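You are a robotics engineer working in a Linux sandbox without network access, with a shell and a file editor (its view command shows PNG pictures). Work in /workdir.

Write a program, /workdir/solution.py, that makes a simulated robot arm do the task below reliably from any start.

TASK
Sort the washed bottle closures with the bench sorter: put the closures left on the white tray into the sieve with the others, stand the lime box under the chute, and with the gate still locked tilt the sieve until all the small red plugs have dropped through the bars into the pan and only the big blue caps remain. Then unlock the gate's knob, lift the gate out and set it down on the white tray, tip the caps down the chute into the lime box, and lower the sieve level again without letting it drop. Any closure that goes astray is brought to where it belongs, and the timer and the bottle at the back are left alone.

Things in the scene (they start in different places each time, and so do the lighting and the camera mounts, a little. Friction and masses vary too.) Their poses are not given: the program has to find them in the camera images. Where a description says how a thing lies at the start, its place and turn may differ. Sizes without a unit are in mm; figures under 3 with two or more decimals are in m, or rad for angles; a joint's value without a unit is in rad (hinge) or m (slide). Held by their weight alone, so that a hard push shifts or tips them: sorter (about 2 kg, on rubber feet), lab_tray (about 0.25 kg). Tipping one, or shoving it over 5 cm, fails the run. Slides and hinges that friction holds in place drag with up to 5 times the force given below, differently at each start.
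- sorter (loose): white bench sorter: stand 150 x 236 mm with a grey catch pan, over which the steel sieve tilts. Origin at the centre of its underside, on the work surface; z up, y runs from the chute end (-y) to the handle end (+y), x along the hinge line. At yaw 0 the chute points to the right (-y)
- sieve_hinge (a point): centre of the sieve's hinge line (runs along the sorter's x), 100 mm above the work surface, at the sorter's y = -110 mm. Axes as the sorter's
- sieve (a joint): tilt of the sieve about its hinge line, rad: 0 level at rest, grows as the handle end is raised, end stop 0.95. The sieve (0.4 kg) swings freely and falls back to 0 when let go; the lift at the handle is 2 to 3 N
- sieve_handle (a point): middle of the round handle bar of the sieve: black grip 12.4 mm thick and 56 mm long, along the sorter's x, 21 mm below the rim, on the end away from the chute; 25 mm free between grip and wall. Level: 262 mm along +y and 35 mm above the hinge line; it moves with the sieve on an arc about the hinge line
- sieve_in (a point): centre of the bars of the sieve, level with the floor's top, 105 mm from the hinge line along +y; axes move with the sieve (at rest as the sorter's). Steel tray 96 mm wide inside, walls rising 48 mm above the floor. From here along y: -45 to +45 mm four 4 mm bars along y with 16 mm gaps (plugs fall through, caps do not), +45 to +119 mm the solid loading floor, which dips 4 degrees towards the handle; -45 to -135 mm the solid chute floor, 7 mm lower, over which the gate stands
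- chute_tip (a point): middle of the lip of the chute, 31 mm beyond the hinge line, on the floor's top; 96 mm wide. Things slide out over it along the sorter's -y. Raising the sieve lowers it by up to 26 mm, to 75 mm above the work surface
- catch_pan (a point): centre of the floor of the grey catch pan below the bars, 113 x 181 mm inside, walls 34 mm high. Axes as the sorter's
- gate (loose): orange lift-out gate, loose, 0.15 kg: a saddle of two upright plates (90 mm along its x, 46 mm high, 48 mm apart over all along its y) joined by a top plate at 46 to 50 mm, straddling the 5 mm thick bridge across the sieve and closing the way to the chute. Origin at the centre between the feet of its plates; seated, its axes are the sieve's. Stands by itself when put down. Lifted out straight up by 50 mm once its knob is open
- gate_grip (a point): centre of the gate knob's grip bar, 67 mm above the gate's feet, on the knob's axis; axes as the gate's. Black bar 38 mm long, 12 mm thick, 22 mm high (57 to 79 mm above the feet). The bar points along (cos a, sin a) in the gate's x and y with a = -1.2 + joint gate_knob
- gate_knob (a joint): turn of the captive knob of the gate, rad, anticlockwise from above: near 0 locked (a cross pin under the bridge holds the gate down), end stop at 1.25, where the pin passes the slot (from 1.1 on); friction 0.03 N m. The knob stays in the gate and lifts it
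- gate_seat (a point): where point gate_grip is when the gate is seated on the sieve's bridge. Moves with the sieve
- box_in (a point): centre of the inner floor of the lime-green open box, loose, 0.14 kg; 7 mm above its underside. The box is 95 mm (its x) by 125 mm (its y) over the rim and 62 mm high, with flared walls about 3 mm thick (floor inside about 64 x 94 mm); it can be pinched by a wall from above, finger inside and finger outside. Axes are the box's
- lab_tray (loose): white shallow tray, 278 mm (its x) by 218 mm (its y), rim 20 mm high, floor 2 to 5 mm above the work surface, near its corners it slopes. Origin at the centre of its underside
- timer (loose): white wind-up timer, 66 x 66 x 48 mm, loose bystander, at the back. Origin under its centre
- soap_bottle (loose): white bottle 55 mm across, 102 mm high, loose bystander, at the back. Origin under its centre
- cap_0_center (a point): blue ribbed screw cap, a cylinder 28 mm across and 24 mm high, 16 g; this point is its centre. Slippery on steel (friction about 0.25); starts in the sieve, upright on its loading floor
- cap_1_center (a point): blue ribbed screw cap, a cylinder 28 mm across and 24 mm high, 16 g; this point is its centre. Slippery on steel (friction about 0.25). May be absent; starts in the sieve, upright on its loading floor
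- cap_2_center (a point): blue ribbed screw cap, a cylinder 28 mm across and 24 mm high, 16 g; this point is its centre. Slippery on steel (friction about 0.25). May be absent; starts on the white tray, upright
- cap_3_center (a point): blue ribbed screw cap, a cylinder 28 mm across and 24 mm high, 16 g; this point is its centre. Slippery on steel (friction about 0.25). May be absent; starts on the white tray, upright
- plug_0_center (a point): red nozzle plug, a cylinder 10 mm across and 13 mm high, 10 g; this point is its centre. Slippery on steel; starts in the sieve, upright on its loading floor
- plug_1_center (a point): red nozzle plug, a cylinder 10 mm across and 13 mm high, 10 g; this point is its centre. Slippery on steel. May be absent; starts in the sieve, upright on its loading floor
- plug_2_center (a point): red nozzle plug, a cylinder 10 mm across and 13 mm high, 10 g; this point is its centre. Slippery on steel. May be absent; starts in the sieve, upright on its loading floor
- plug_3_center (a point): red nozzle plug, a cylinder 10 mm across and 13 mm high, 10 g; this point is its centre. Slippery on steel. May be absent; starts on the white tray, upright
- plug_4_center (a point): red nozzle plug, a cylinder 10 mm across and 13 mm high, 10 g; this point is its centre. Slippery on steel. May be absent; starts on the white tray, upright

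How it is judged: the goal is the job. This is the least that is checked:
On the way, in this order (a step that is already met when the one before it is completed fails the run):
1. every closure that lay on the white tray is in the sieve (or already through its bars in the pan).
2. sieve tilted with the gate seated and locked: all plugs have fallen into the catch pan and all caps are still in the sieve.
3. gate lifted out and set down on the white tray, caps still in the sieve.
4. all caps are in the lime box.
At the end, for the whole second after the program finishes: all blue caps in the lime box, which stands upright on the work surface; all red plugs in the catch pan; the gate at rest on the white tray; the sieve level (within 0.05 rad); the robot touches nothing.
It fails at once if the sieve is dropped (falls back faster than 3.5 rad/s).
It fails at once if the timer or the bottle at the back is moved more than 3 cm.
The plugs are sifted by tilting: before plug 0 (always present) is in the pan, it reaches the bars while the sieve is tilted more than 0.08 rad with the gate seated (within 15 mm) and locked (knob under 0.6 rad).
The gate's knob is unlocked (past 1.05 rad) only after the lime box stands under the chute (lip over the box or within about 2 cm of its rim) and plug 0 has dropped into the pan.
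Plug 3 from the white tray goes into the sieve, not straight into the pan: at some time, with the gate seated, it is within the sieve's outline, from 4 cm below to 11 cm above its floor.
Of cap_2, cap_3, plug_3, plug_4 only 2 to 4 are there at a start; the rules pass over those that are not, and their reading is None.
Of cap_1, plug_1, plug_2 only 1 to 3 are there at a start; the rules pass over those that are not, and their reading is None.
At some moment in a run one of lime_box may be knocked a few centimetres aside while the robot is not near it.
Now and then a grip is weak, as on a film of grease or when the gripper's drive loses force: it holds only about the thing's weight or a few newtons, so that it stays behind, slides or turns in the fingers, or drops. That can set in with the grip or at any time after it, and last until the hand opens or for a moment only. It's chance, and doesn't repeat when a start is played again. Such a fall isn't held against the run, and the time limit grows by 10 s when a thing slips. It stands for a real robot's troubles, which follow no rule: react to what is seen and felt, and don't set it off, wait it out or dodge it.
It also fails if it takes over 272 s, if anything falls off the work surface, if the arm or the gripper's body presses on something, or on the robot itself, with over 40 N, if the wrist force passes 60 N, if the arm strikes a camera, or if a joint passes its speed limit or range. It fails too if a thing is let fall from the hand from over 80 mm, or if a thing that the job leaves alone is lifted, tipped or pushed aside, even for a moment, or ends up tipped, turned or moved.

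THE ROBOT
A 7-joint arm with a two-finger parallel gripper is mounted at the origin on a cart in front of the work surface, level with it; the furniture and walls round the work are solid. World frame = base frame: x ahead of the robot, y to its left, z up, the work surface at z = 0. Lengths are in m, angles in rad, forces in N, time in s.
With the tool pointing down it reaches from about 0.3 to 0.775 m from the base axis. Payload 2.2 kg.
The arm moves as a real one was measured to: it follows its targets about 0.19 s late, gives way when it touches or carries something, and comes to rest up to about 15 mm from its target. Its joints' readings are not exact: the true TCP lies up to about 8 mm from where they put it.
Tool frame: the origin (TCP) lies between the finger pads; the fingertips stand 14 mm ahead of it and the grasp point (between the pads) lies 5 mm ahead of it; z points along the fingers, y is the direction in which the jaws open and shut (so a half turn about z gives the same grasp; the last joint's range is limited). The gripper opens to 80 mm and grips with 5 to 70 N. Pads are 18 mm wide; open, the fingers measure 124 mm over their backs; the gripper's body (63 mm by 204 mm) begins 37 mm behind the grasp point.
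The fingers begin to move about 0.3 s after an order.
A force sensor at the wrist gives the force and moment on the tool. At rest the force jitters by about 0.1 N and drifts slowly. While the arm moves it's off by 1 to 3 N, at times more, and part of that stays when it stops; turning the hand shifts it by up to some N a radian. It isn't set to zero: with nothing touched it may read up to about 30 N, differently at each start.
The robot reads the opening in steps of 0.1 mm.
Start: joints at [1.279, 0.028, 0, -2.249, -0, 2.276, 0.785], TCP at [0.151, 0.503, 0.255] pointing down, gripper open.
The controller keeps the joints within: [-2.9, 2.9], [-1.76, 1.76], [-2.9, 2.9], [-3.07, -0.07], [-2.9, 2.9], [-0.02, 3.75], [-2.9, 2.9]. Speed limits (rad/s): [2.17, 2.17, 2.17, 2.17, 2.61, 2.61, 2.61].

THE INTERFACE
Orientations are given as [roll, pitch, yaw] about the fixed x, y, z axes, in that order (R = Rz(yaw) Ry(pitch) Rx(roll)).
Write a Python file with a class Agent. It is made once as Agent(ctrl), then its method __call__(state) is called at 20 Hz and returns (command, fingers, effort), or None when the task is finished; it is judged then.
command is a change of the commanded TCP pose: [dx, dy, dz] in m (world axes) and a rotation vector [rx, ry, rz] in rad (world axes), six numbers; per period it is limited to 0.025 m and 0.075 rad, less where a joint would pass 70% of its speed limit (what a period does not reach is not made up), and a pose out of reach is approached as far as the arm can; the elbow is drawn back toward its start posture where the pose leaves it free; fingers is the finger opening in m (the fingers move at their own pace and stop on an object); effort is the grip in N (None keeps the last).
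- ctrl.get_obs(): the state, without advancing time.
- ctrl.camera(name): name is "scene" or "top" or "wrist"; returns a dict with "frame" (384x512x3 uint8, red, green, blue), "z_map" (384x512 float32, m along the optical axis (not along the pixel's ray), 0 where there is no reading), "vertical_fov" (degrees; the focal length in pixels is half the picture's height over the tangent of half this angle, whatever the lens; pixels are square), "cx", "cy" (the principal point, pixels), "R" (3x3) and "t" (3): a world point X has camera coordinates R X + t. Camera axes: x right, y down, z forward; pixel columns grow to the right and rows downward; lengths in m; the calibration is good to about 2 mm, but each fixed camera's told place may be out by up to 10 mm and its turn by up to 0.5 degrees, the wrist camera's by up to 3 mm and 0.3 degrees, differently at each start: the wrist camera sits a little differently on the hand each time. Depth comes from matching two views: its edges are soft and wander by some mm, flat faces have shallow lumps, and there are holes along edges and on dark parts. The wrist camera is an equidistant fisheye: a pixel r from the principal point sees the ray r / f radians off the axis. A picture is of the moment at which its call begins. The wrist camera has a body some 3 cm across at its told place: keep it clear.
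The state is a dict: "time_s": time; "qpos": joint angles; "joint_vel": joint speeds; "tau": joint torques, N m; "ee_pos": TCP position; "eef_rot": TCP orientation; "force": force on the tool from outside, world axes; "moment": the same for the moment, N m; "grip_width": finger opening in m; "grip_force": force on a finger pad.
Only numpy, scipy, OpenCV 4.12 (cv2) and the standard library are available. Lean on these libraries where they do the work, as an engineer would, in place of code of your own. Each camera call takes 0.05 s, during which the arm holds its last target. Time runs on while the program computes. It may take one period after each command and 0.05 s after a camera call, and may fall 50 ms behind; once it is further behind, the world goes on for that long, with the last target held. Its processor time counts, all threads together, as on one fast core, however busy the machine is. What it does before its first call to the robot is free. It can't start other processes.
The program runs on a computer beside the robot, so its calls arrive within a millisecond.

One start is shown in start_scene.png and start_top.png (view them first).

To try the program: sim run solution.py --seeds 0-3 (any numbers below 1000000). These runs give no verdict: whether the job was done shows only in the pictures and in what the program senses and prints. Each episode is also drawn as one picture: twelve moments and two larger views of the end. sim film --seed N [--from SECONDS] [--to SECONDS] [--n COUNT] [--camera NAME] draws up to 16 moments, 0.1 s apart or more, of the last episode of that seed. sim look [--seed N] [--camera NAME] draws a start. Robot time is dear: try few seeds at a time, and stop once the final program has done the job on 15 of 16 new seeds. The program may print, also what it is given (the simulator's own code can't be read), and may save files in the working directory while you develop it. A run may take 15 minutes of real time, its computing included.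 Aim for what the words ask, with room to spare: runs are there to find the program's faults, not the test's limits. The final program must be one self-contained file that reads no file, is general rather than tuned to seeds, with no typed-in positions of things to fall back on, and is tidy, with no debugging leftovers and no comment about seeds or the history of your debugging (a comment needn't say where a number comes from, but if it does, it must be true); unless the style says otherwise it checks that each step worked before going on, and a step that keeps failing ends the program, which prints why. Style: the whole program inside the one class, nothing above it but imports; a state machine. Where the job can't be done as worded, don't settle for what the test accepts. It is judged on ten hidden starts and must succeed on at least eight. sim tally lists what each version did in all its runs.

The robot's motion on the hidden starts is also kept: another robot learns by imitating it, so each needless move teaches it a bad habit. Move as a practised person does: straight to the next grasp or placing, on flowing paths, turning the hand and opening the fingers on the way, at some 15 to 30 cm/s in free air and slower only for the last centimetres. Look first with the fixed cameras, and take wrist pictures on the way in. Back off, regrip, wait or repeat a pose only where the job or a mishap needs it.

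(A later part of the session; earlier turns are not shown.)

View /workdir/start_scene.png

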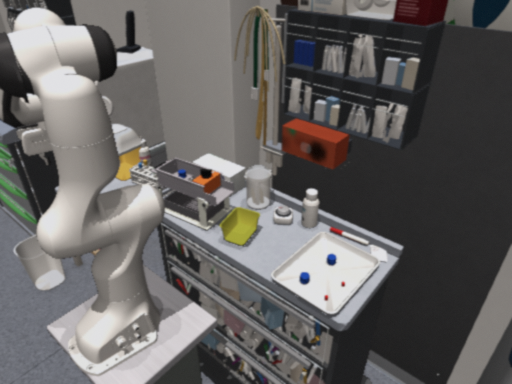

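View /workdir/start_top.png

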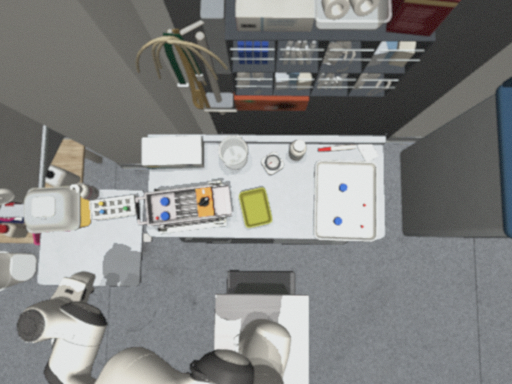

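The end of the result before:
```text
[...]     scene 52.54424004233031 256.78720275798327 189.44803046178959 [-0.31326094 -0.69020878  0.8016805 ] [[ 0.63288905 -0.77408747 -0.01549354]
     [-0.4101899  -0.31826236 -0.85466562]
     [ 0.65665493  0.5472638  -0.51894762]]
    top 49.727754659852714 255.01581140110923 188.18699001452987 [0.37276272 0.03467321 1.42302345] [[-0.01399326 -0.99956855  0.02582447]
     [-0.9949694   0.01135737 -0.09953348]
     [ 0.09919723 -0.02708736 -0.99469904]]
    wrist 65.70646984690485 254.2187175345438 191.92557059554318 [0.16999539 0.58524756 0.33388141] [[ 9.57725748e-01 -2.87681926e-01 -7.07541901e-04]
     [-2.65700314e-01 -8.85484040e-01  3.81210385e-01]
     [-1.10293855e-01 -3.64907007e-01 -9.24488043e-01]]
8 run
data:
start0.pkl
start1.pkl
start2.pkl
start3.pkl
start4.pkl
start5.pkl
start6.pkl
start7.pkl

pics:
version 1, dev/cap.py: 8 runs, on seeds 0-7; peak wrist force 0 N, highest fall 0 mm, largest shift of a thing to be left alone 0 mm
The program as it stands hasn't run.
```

```bash
cd /workdir; cat > dev/util.py <<'E'
import numpy as np, pickle, cv2
def load(p): return pickle.load(open(p,'rb'))
def rays(c,fish):
    f=192/np.tan(np.radians(c['vertical_fov'])/2)
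    u,v=np.meshgrid(np.arange(512),np.arange(384))
    x=(u-c['cx'])/f;y=(v-c['cy'])/f
    if fish:
        r=np.hypot(x,y)+1e-9; s=np.tan(r)/r; x=x*s;y=y*s
    return np.stack([x,y,np.ones_like(x)],-1)
def cloud(c,fish):
    P=rays(c,fish)*c['z_map'][...,None]
    return (P-c['t'])@c['R']
def save(n,im): cv2.imwrite('/workdir/pics/'+n+'.png',im[...,::-1] if im.ndim==3 else im)
def hm(Z,lo=-0.01,hi=0.2,valid=None):
    im=cv2.applyColorMap(np.clip((Z-lo)/(hi-lo)*255,0,255).astype(np.uint8),cv2.COLORMAP_TURBO)[...,::-1].copy()
    if valid is not None: im[~valid]=0
    return im
E
cd dev; python3 -c "
from util import *
ims=[]
for k in range(8):
    d=load(f'../data/start{k}.pkl');c=d['top']
    ims.append(cv2.resize(c['frame'][110:260,120:410],None,fx=3,fy=3,interpolation=cv2.INTER_CUBIC))
save('tops',np.vstack([np.hstack(ims[i:i+2]) for i in range(0,8,2)]))
d=load('../data/start3.pkl');c=d['top'];P=cloud(c,0)
a=cv2.resize(c['frame'][110:260,120:410],None,fx=5,fy=5,interpolation=cv2.INTER_CUBIC)
b=cv2.resize(hm(P[...,2],valid=c['z_map']>0)[110:260,120:410],None,fx=5,fy=5,interpolation=cv2.INTER_NEAREST)
save('t',np.vstack([a,b]))
c=d['scene'];P=cloud(c,0)
a=cv2.resize(c['frame'][140:330,110:410],None,fx=5,fy=5,interpolation=cv2.INTER_CUBIC)
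b=cv2.resize(hm(P[...,2],valid=c['z_map']>0)[140:330,110:410],None,fx=5,fy=5,interpolation=cv2.INTER_NEAREST)
save('s',np.vstack([a,b]))
save('w',d['wrist']['frame'])
"
```

View /workdir/pics/tops.png

View /workdir/pics/t.png

View /workdir/pics/s.png

View /workdir/pics/w.png

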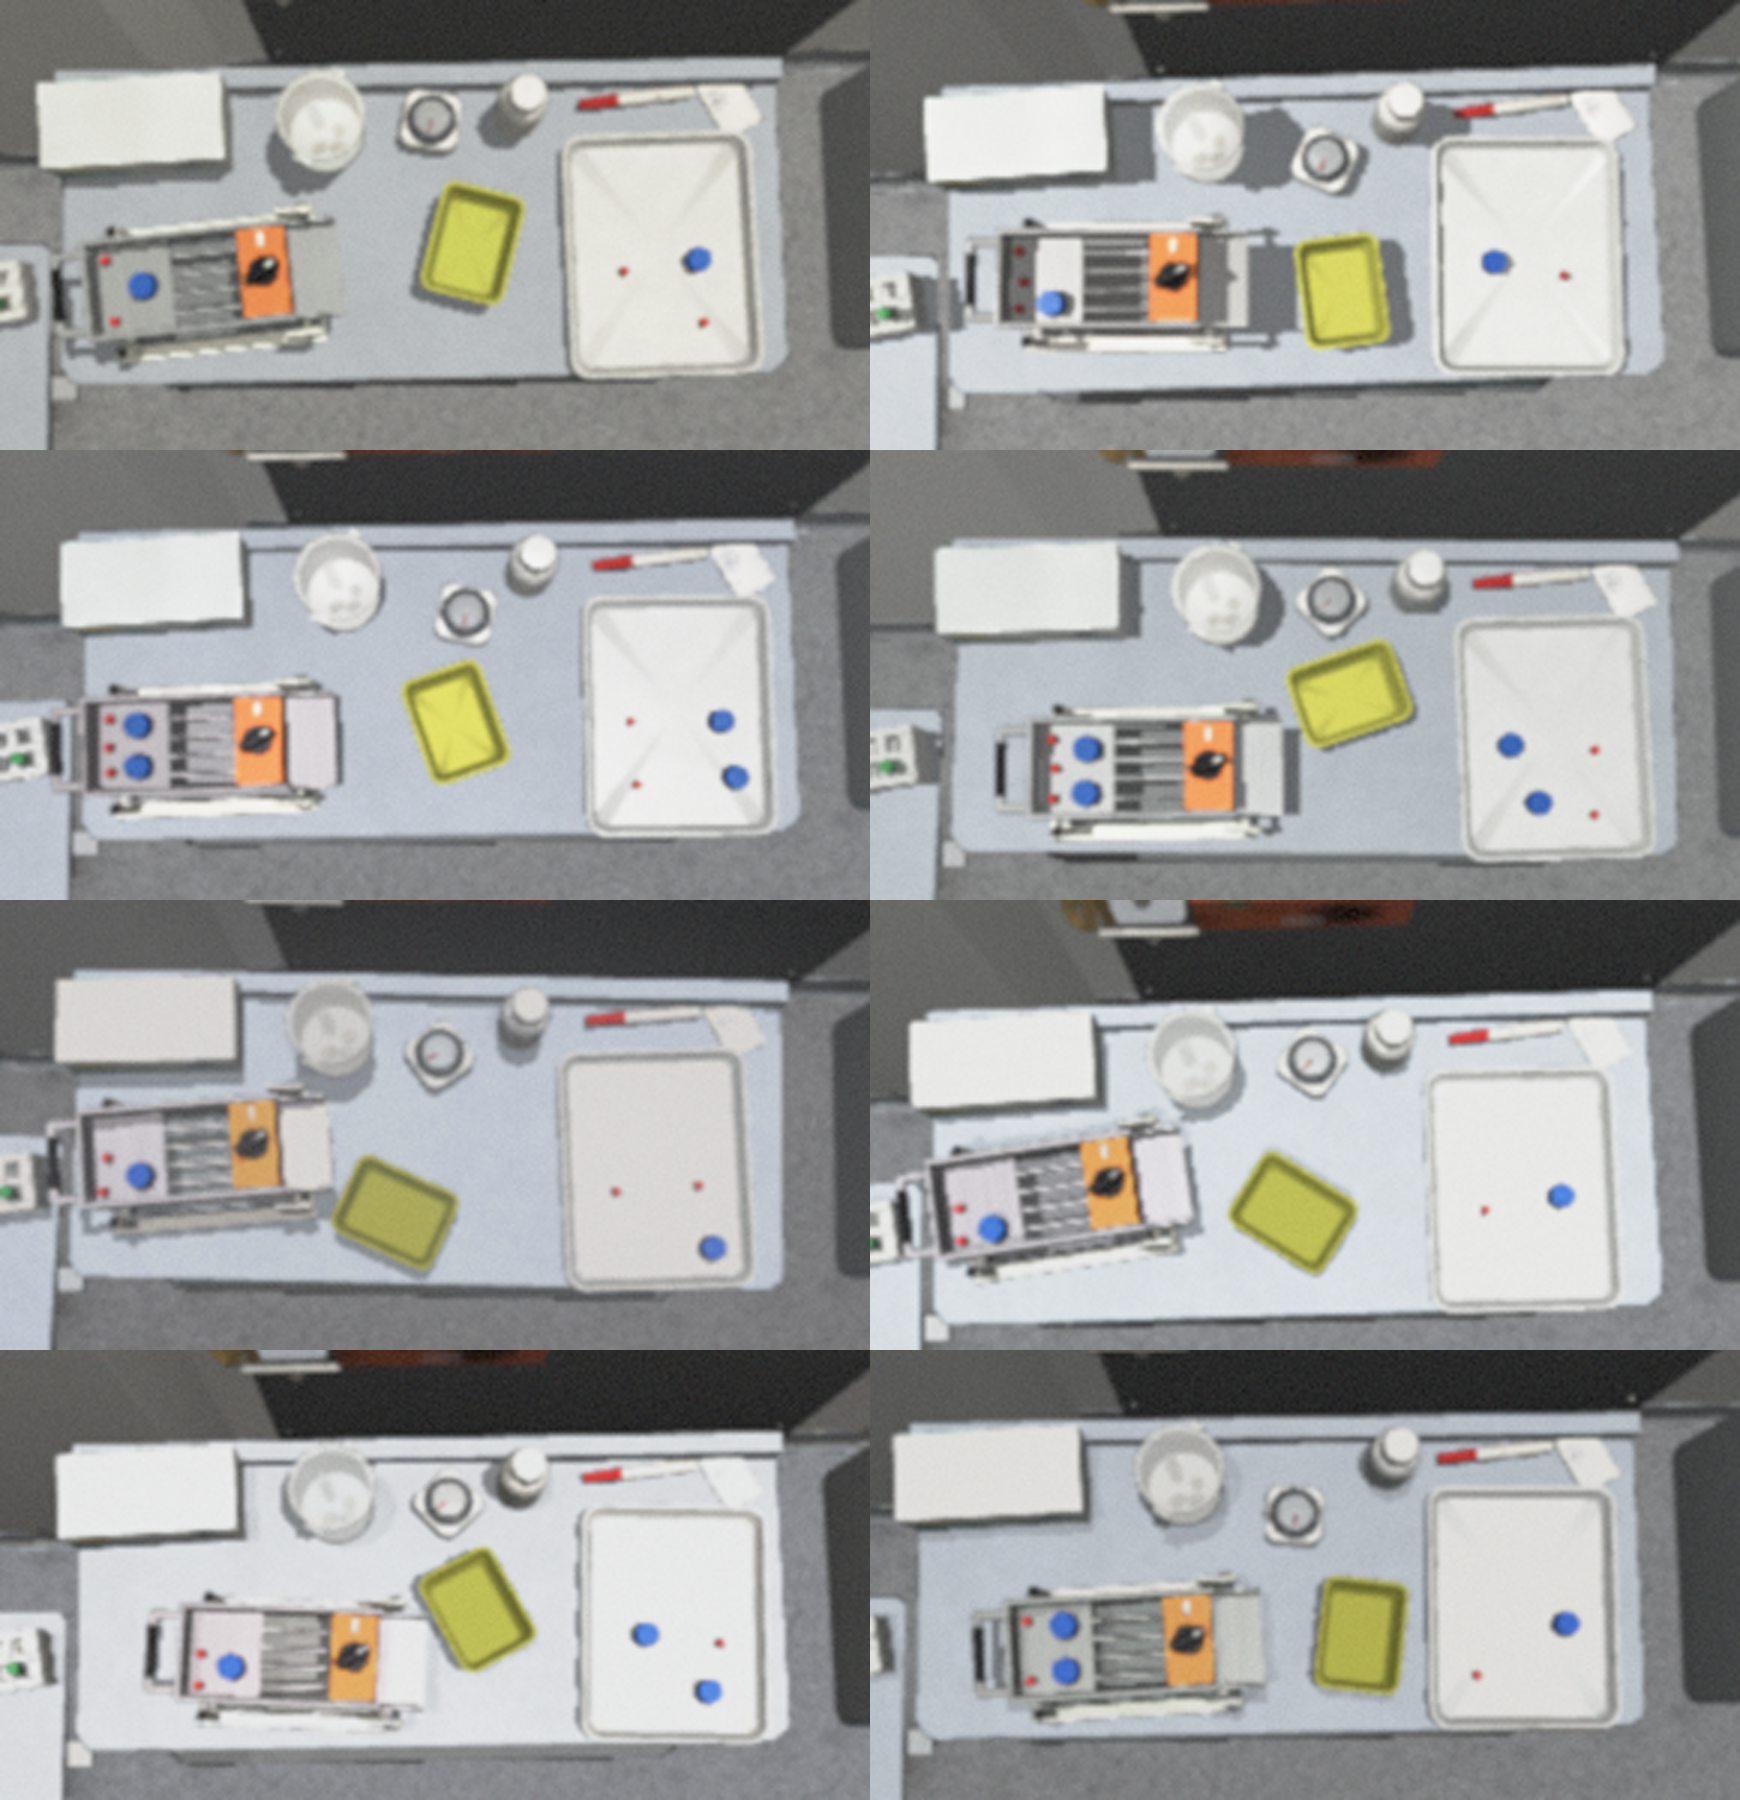

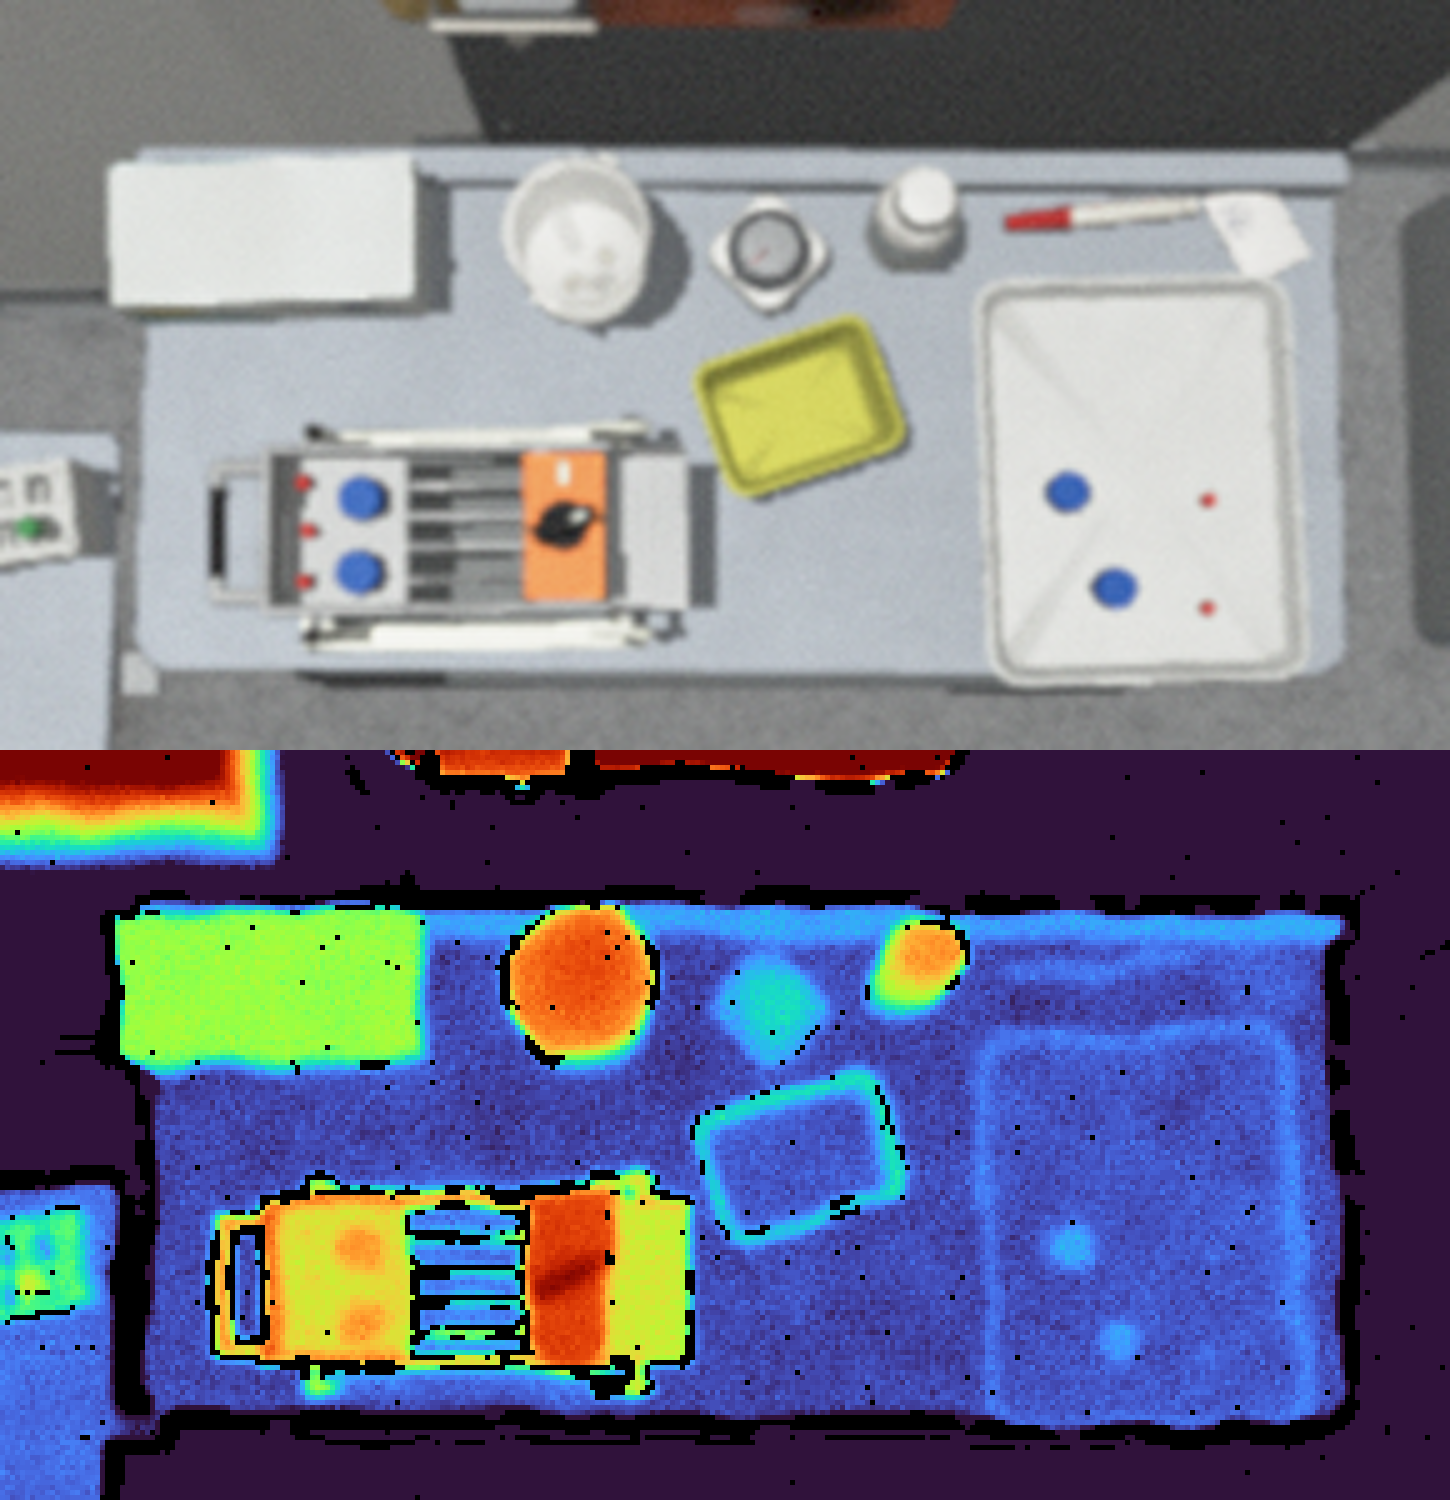

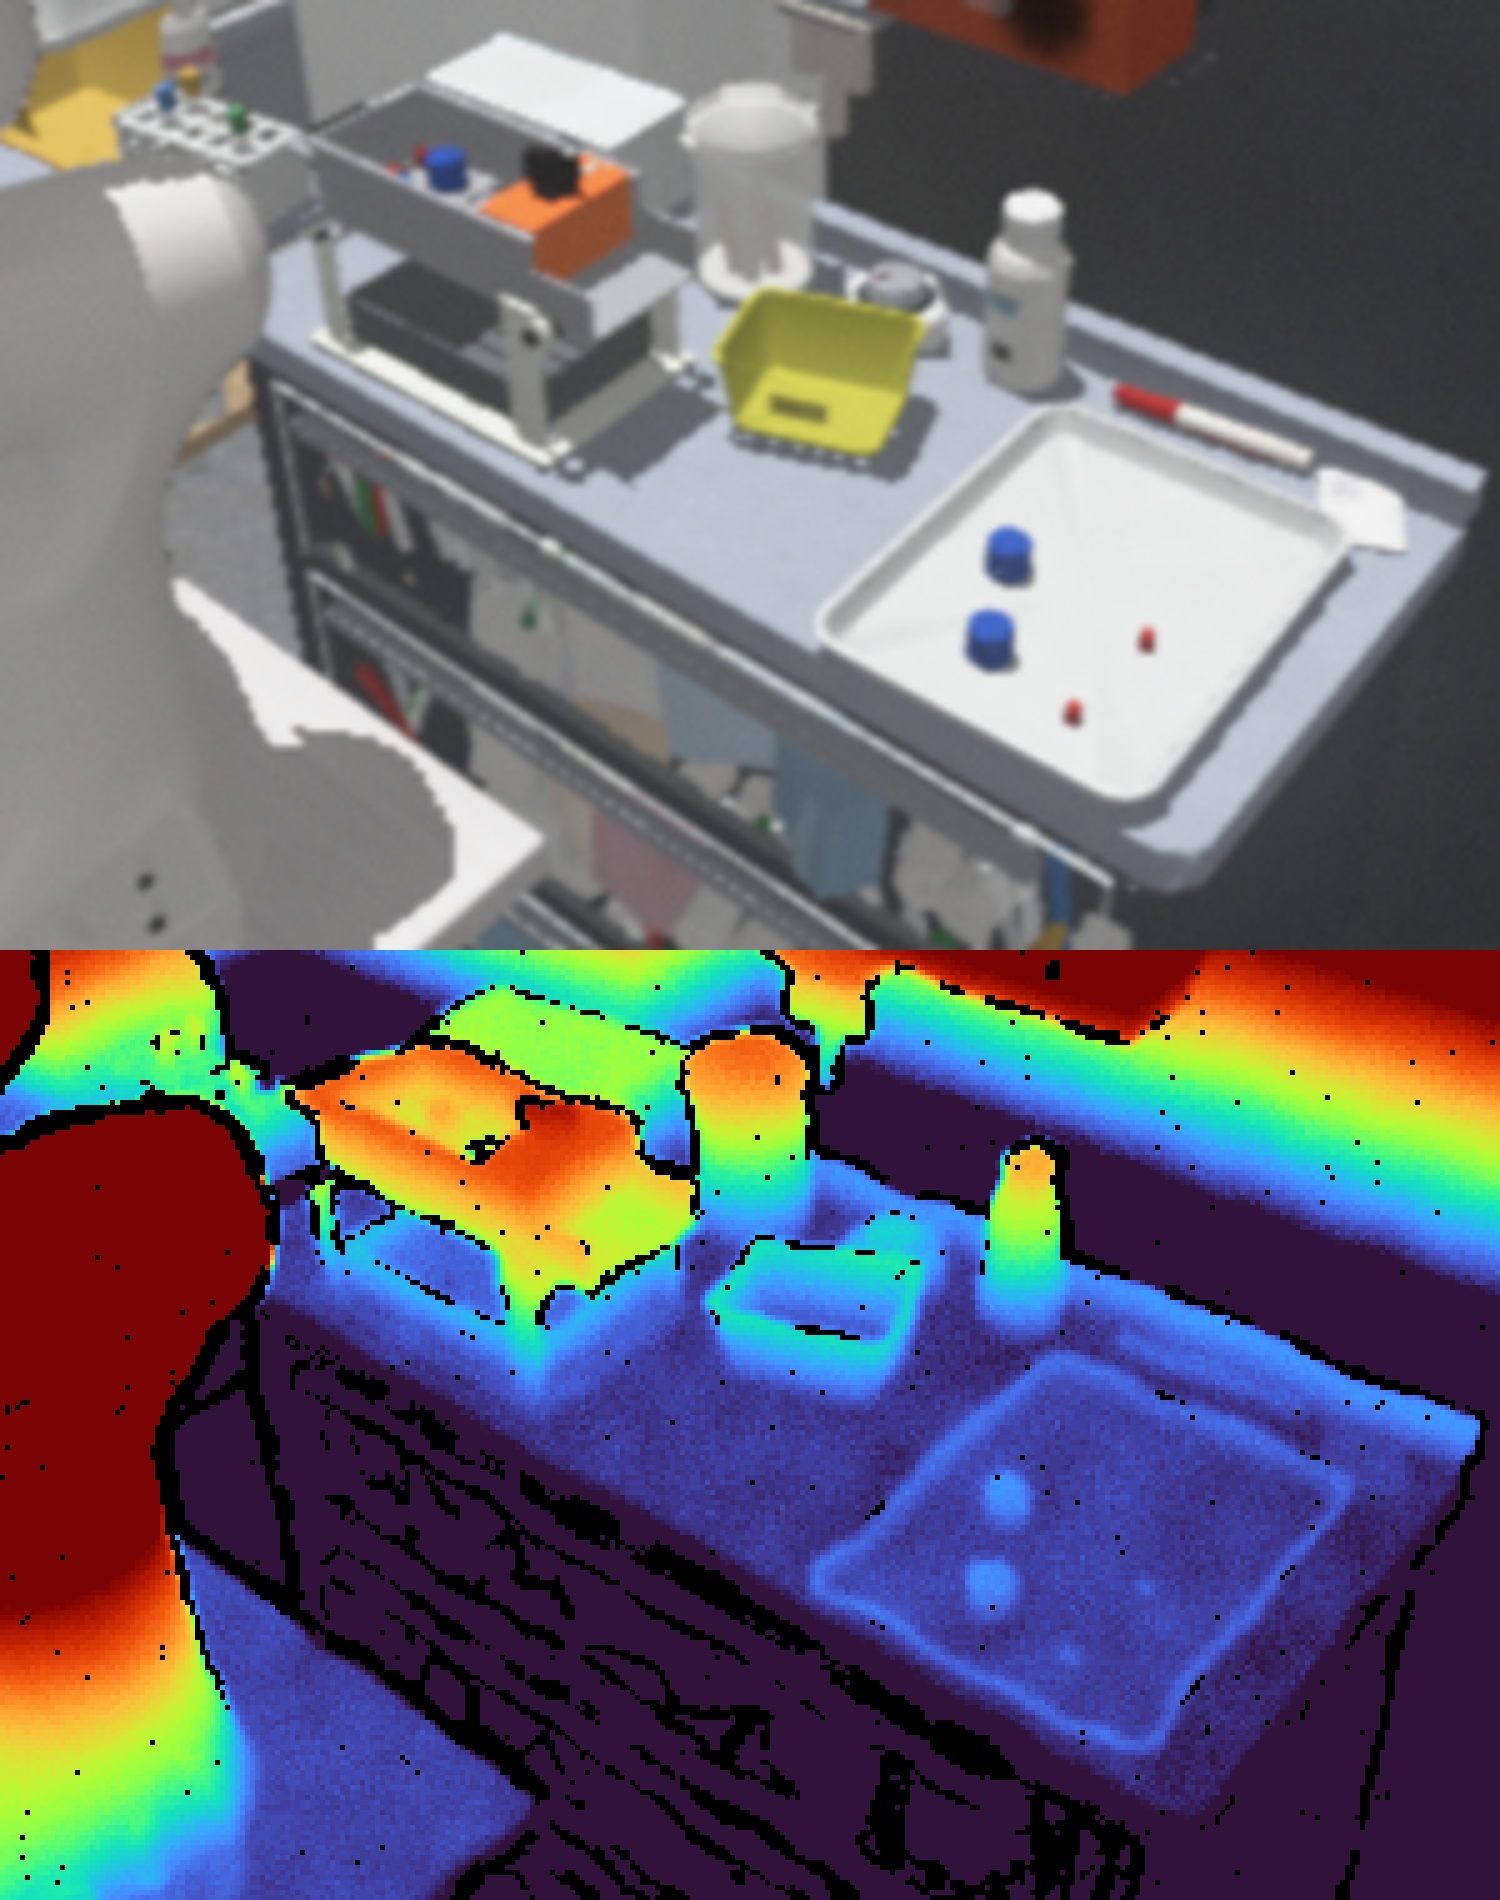

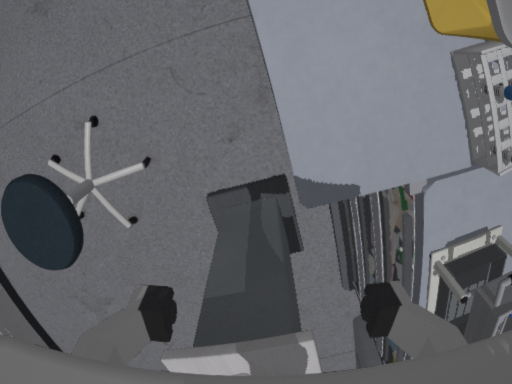

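```bash
cd /workdir/dev; cat >> util.py <<'E'
def proj(c,X,fish):
    f=192/np.tan(np.radians(c['vertical_fov'])/2)
    p=X@c['R'].T+c['t']
    if fish:
        r=np.hypot(p[...,0],p[...,1])+1e-12; th=np.arctan2(r,p[...,2]); s=f*th/r
    else: s=f/p[...,2]
    return np.stack([p[...,0]*s+c['cx'],p[...,1]*s+c['cy']],-1)
def ortho(c,fish,z,x0,x1,y0,y1,res=0.001,grid=0.05,img=None):
    xs=np.arange(x1,x0,-res);ys=np.arange(y1,y0,-res)
    Y,X=np.meshgrid(ys,xs)
    uv=proj(c,np.stack([X,Y,X*0+z],-1),fish).astype(np.float32)
    im=cv2.remap(c['frame'] if img is None else img,uv[...,0],uv[...,1],cv2.INTER_CUBIC)
    if grid:
        for x in np.arange(np.ceil(x0/grid)*grid,x1,grid):
            r=int((x1-x)/res); im[r,::4]=(255,0,255); cv2.putText(im,'%.2f'%x,(0,r),0,0.4,(255,0,255))
        for y in np.arange(np.ceil(y0/grid)*grid,y1,grid):
            r=min(int((y1-y)/res),im.shape[1]-1); im[::4,r]=(255,0,255); cv2.putText(im,'%.2f'%y,(r,10),0,0.4,(255,0,255))
    return im
E
python3 -c "
from util import *
res=0.004
H=np.full((300,400),-1.0)
for k in range(8):
  d=load(f'../data/start{k}.pkl')
  for n in('top','scene'):
    c=d[n];P=cloud(c,0)[c['z_map']>0]
    i=((1.1-P[:,0])/res).astype(int);j=((0.9-P[:,1])/res).astype(int)
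    m=(i>=0)&(i<300)&(j>=0)&(j<400)&(P[:,2]<0.9)
    if k==3: np.maximum.at(H,(i[m],j[m]),P[m,2])
im=cv2.resize(hm(H,-0.05,0.8,H>-0.5),None,fx=4,fy=4,interpolation=0)
for x in np.arange(0,1.1,.1):
    r=int((1.1-x)/res*4); im[min(r,1199),::4]=255; cv2.putText(im,'%.1f'%x,(0,r),0,0.5,(255,255,255))
for y in np.arange(-.6,.9,.1):
    r=int((.9-y)/res*4); im[::4,min(r,1599)]=255; cv2.putText(im,'%.1f'%y,(r,15),0,0.5,(255,255,255))
save('H',im)
d=load('../data/start3.pkl');c=d['scene'];P=cloud(c,0)
for u,v in[(315,150),(330,165),(300,130),(340,150),(270,160),(275,120),(330,110),(400,140),(260,130),(400,220)]: print(u,v,P[v,u].round(3))
save('sc',cv2.resize(c['frame'],None,fx=3,fy=3,interpolation=cv2.INTER_CUBIC))
"
```

View /workdir/pics/H.png

View /workdir/pics/sc.png

```text
315 150 [ 0.754 -0.051  0.181]
330 165 [ 0.882 -0.043  0.062]
300 130 [0.746 0.009 0.244]
340 150 [ 0.776 -0.136  0.198]
270 160 [-0.298 -0.7    0.807]
275 120 [0.78  0.147 0.236]
330 110 [ 0.764 -0.093  0.335]
400 140 [ 0.888 -0.292  0.237]
260 130 [-0.298 -0.7    0.807]
400 220 [ 0.893 -0.343 -0.072]
```

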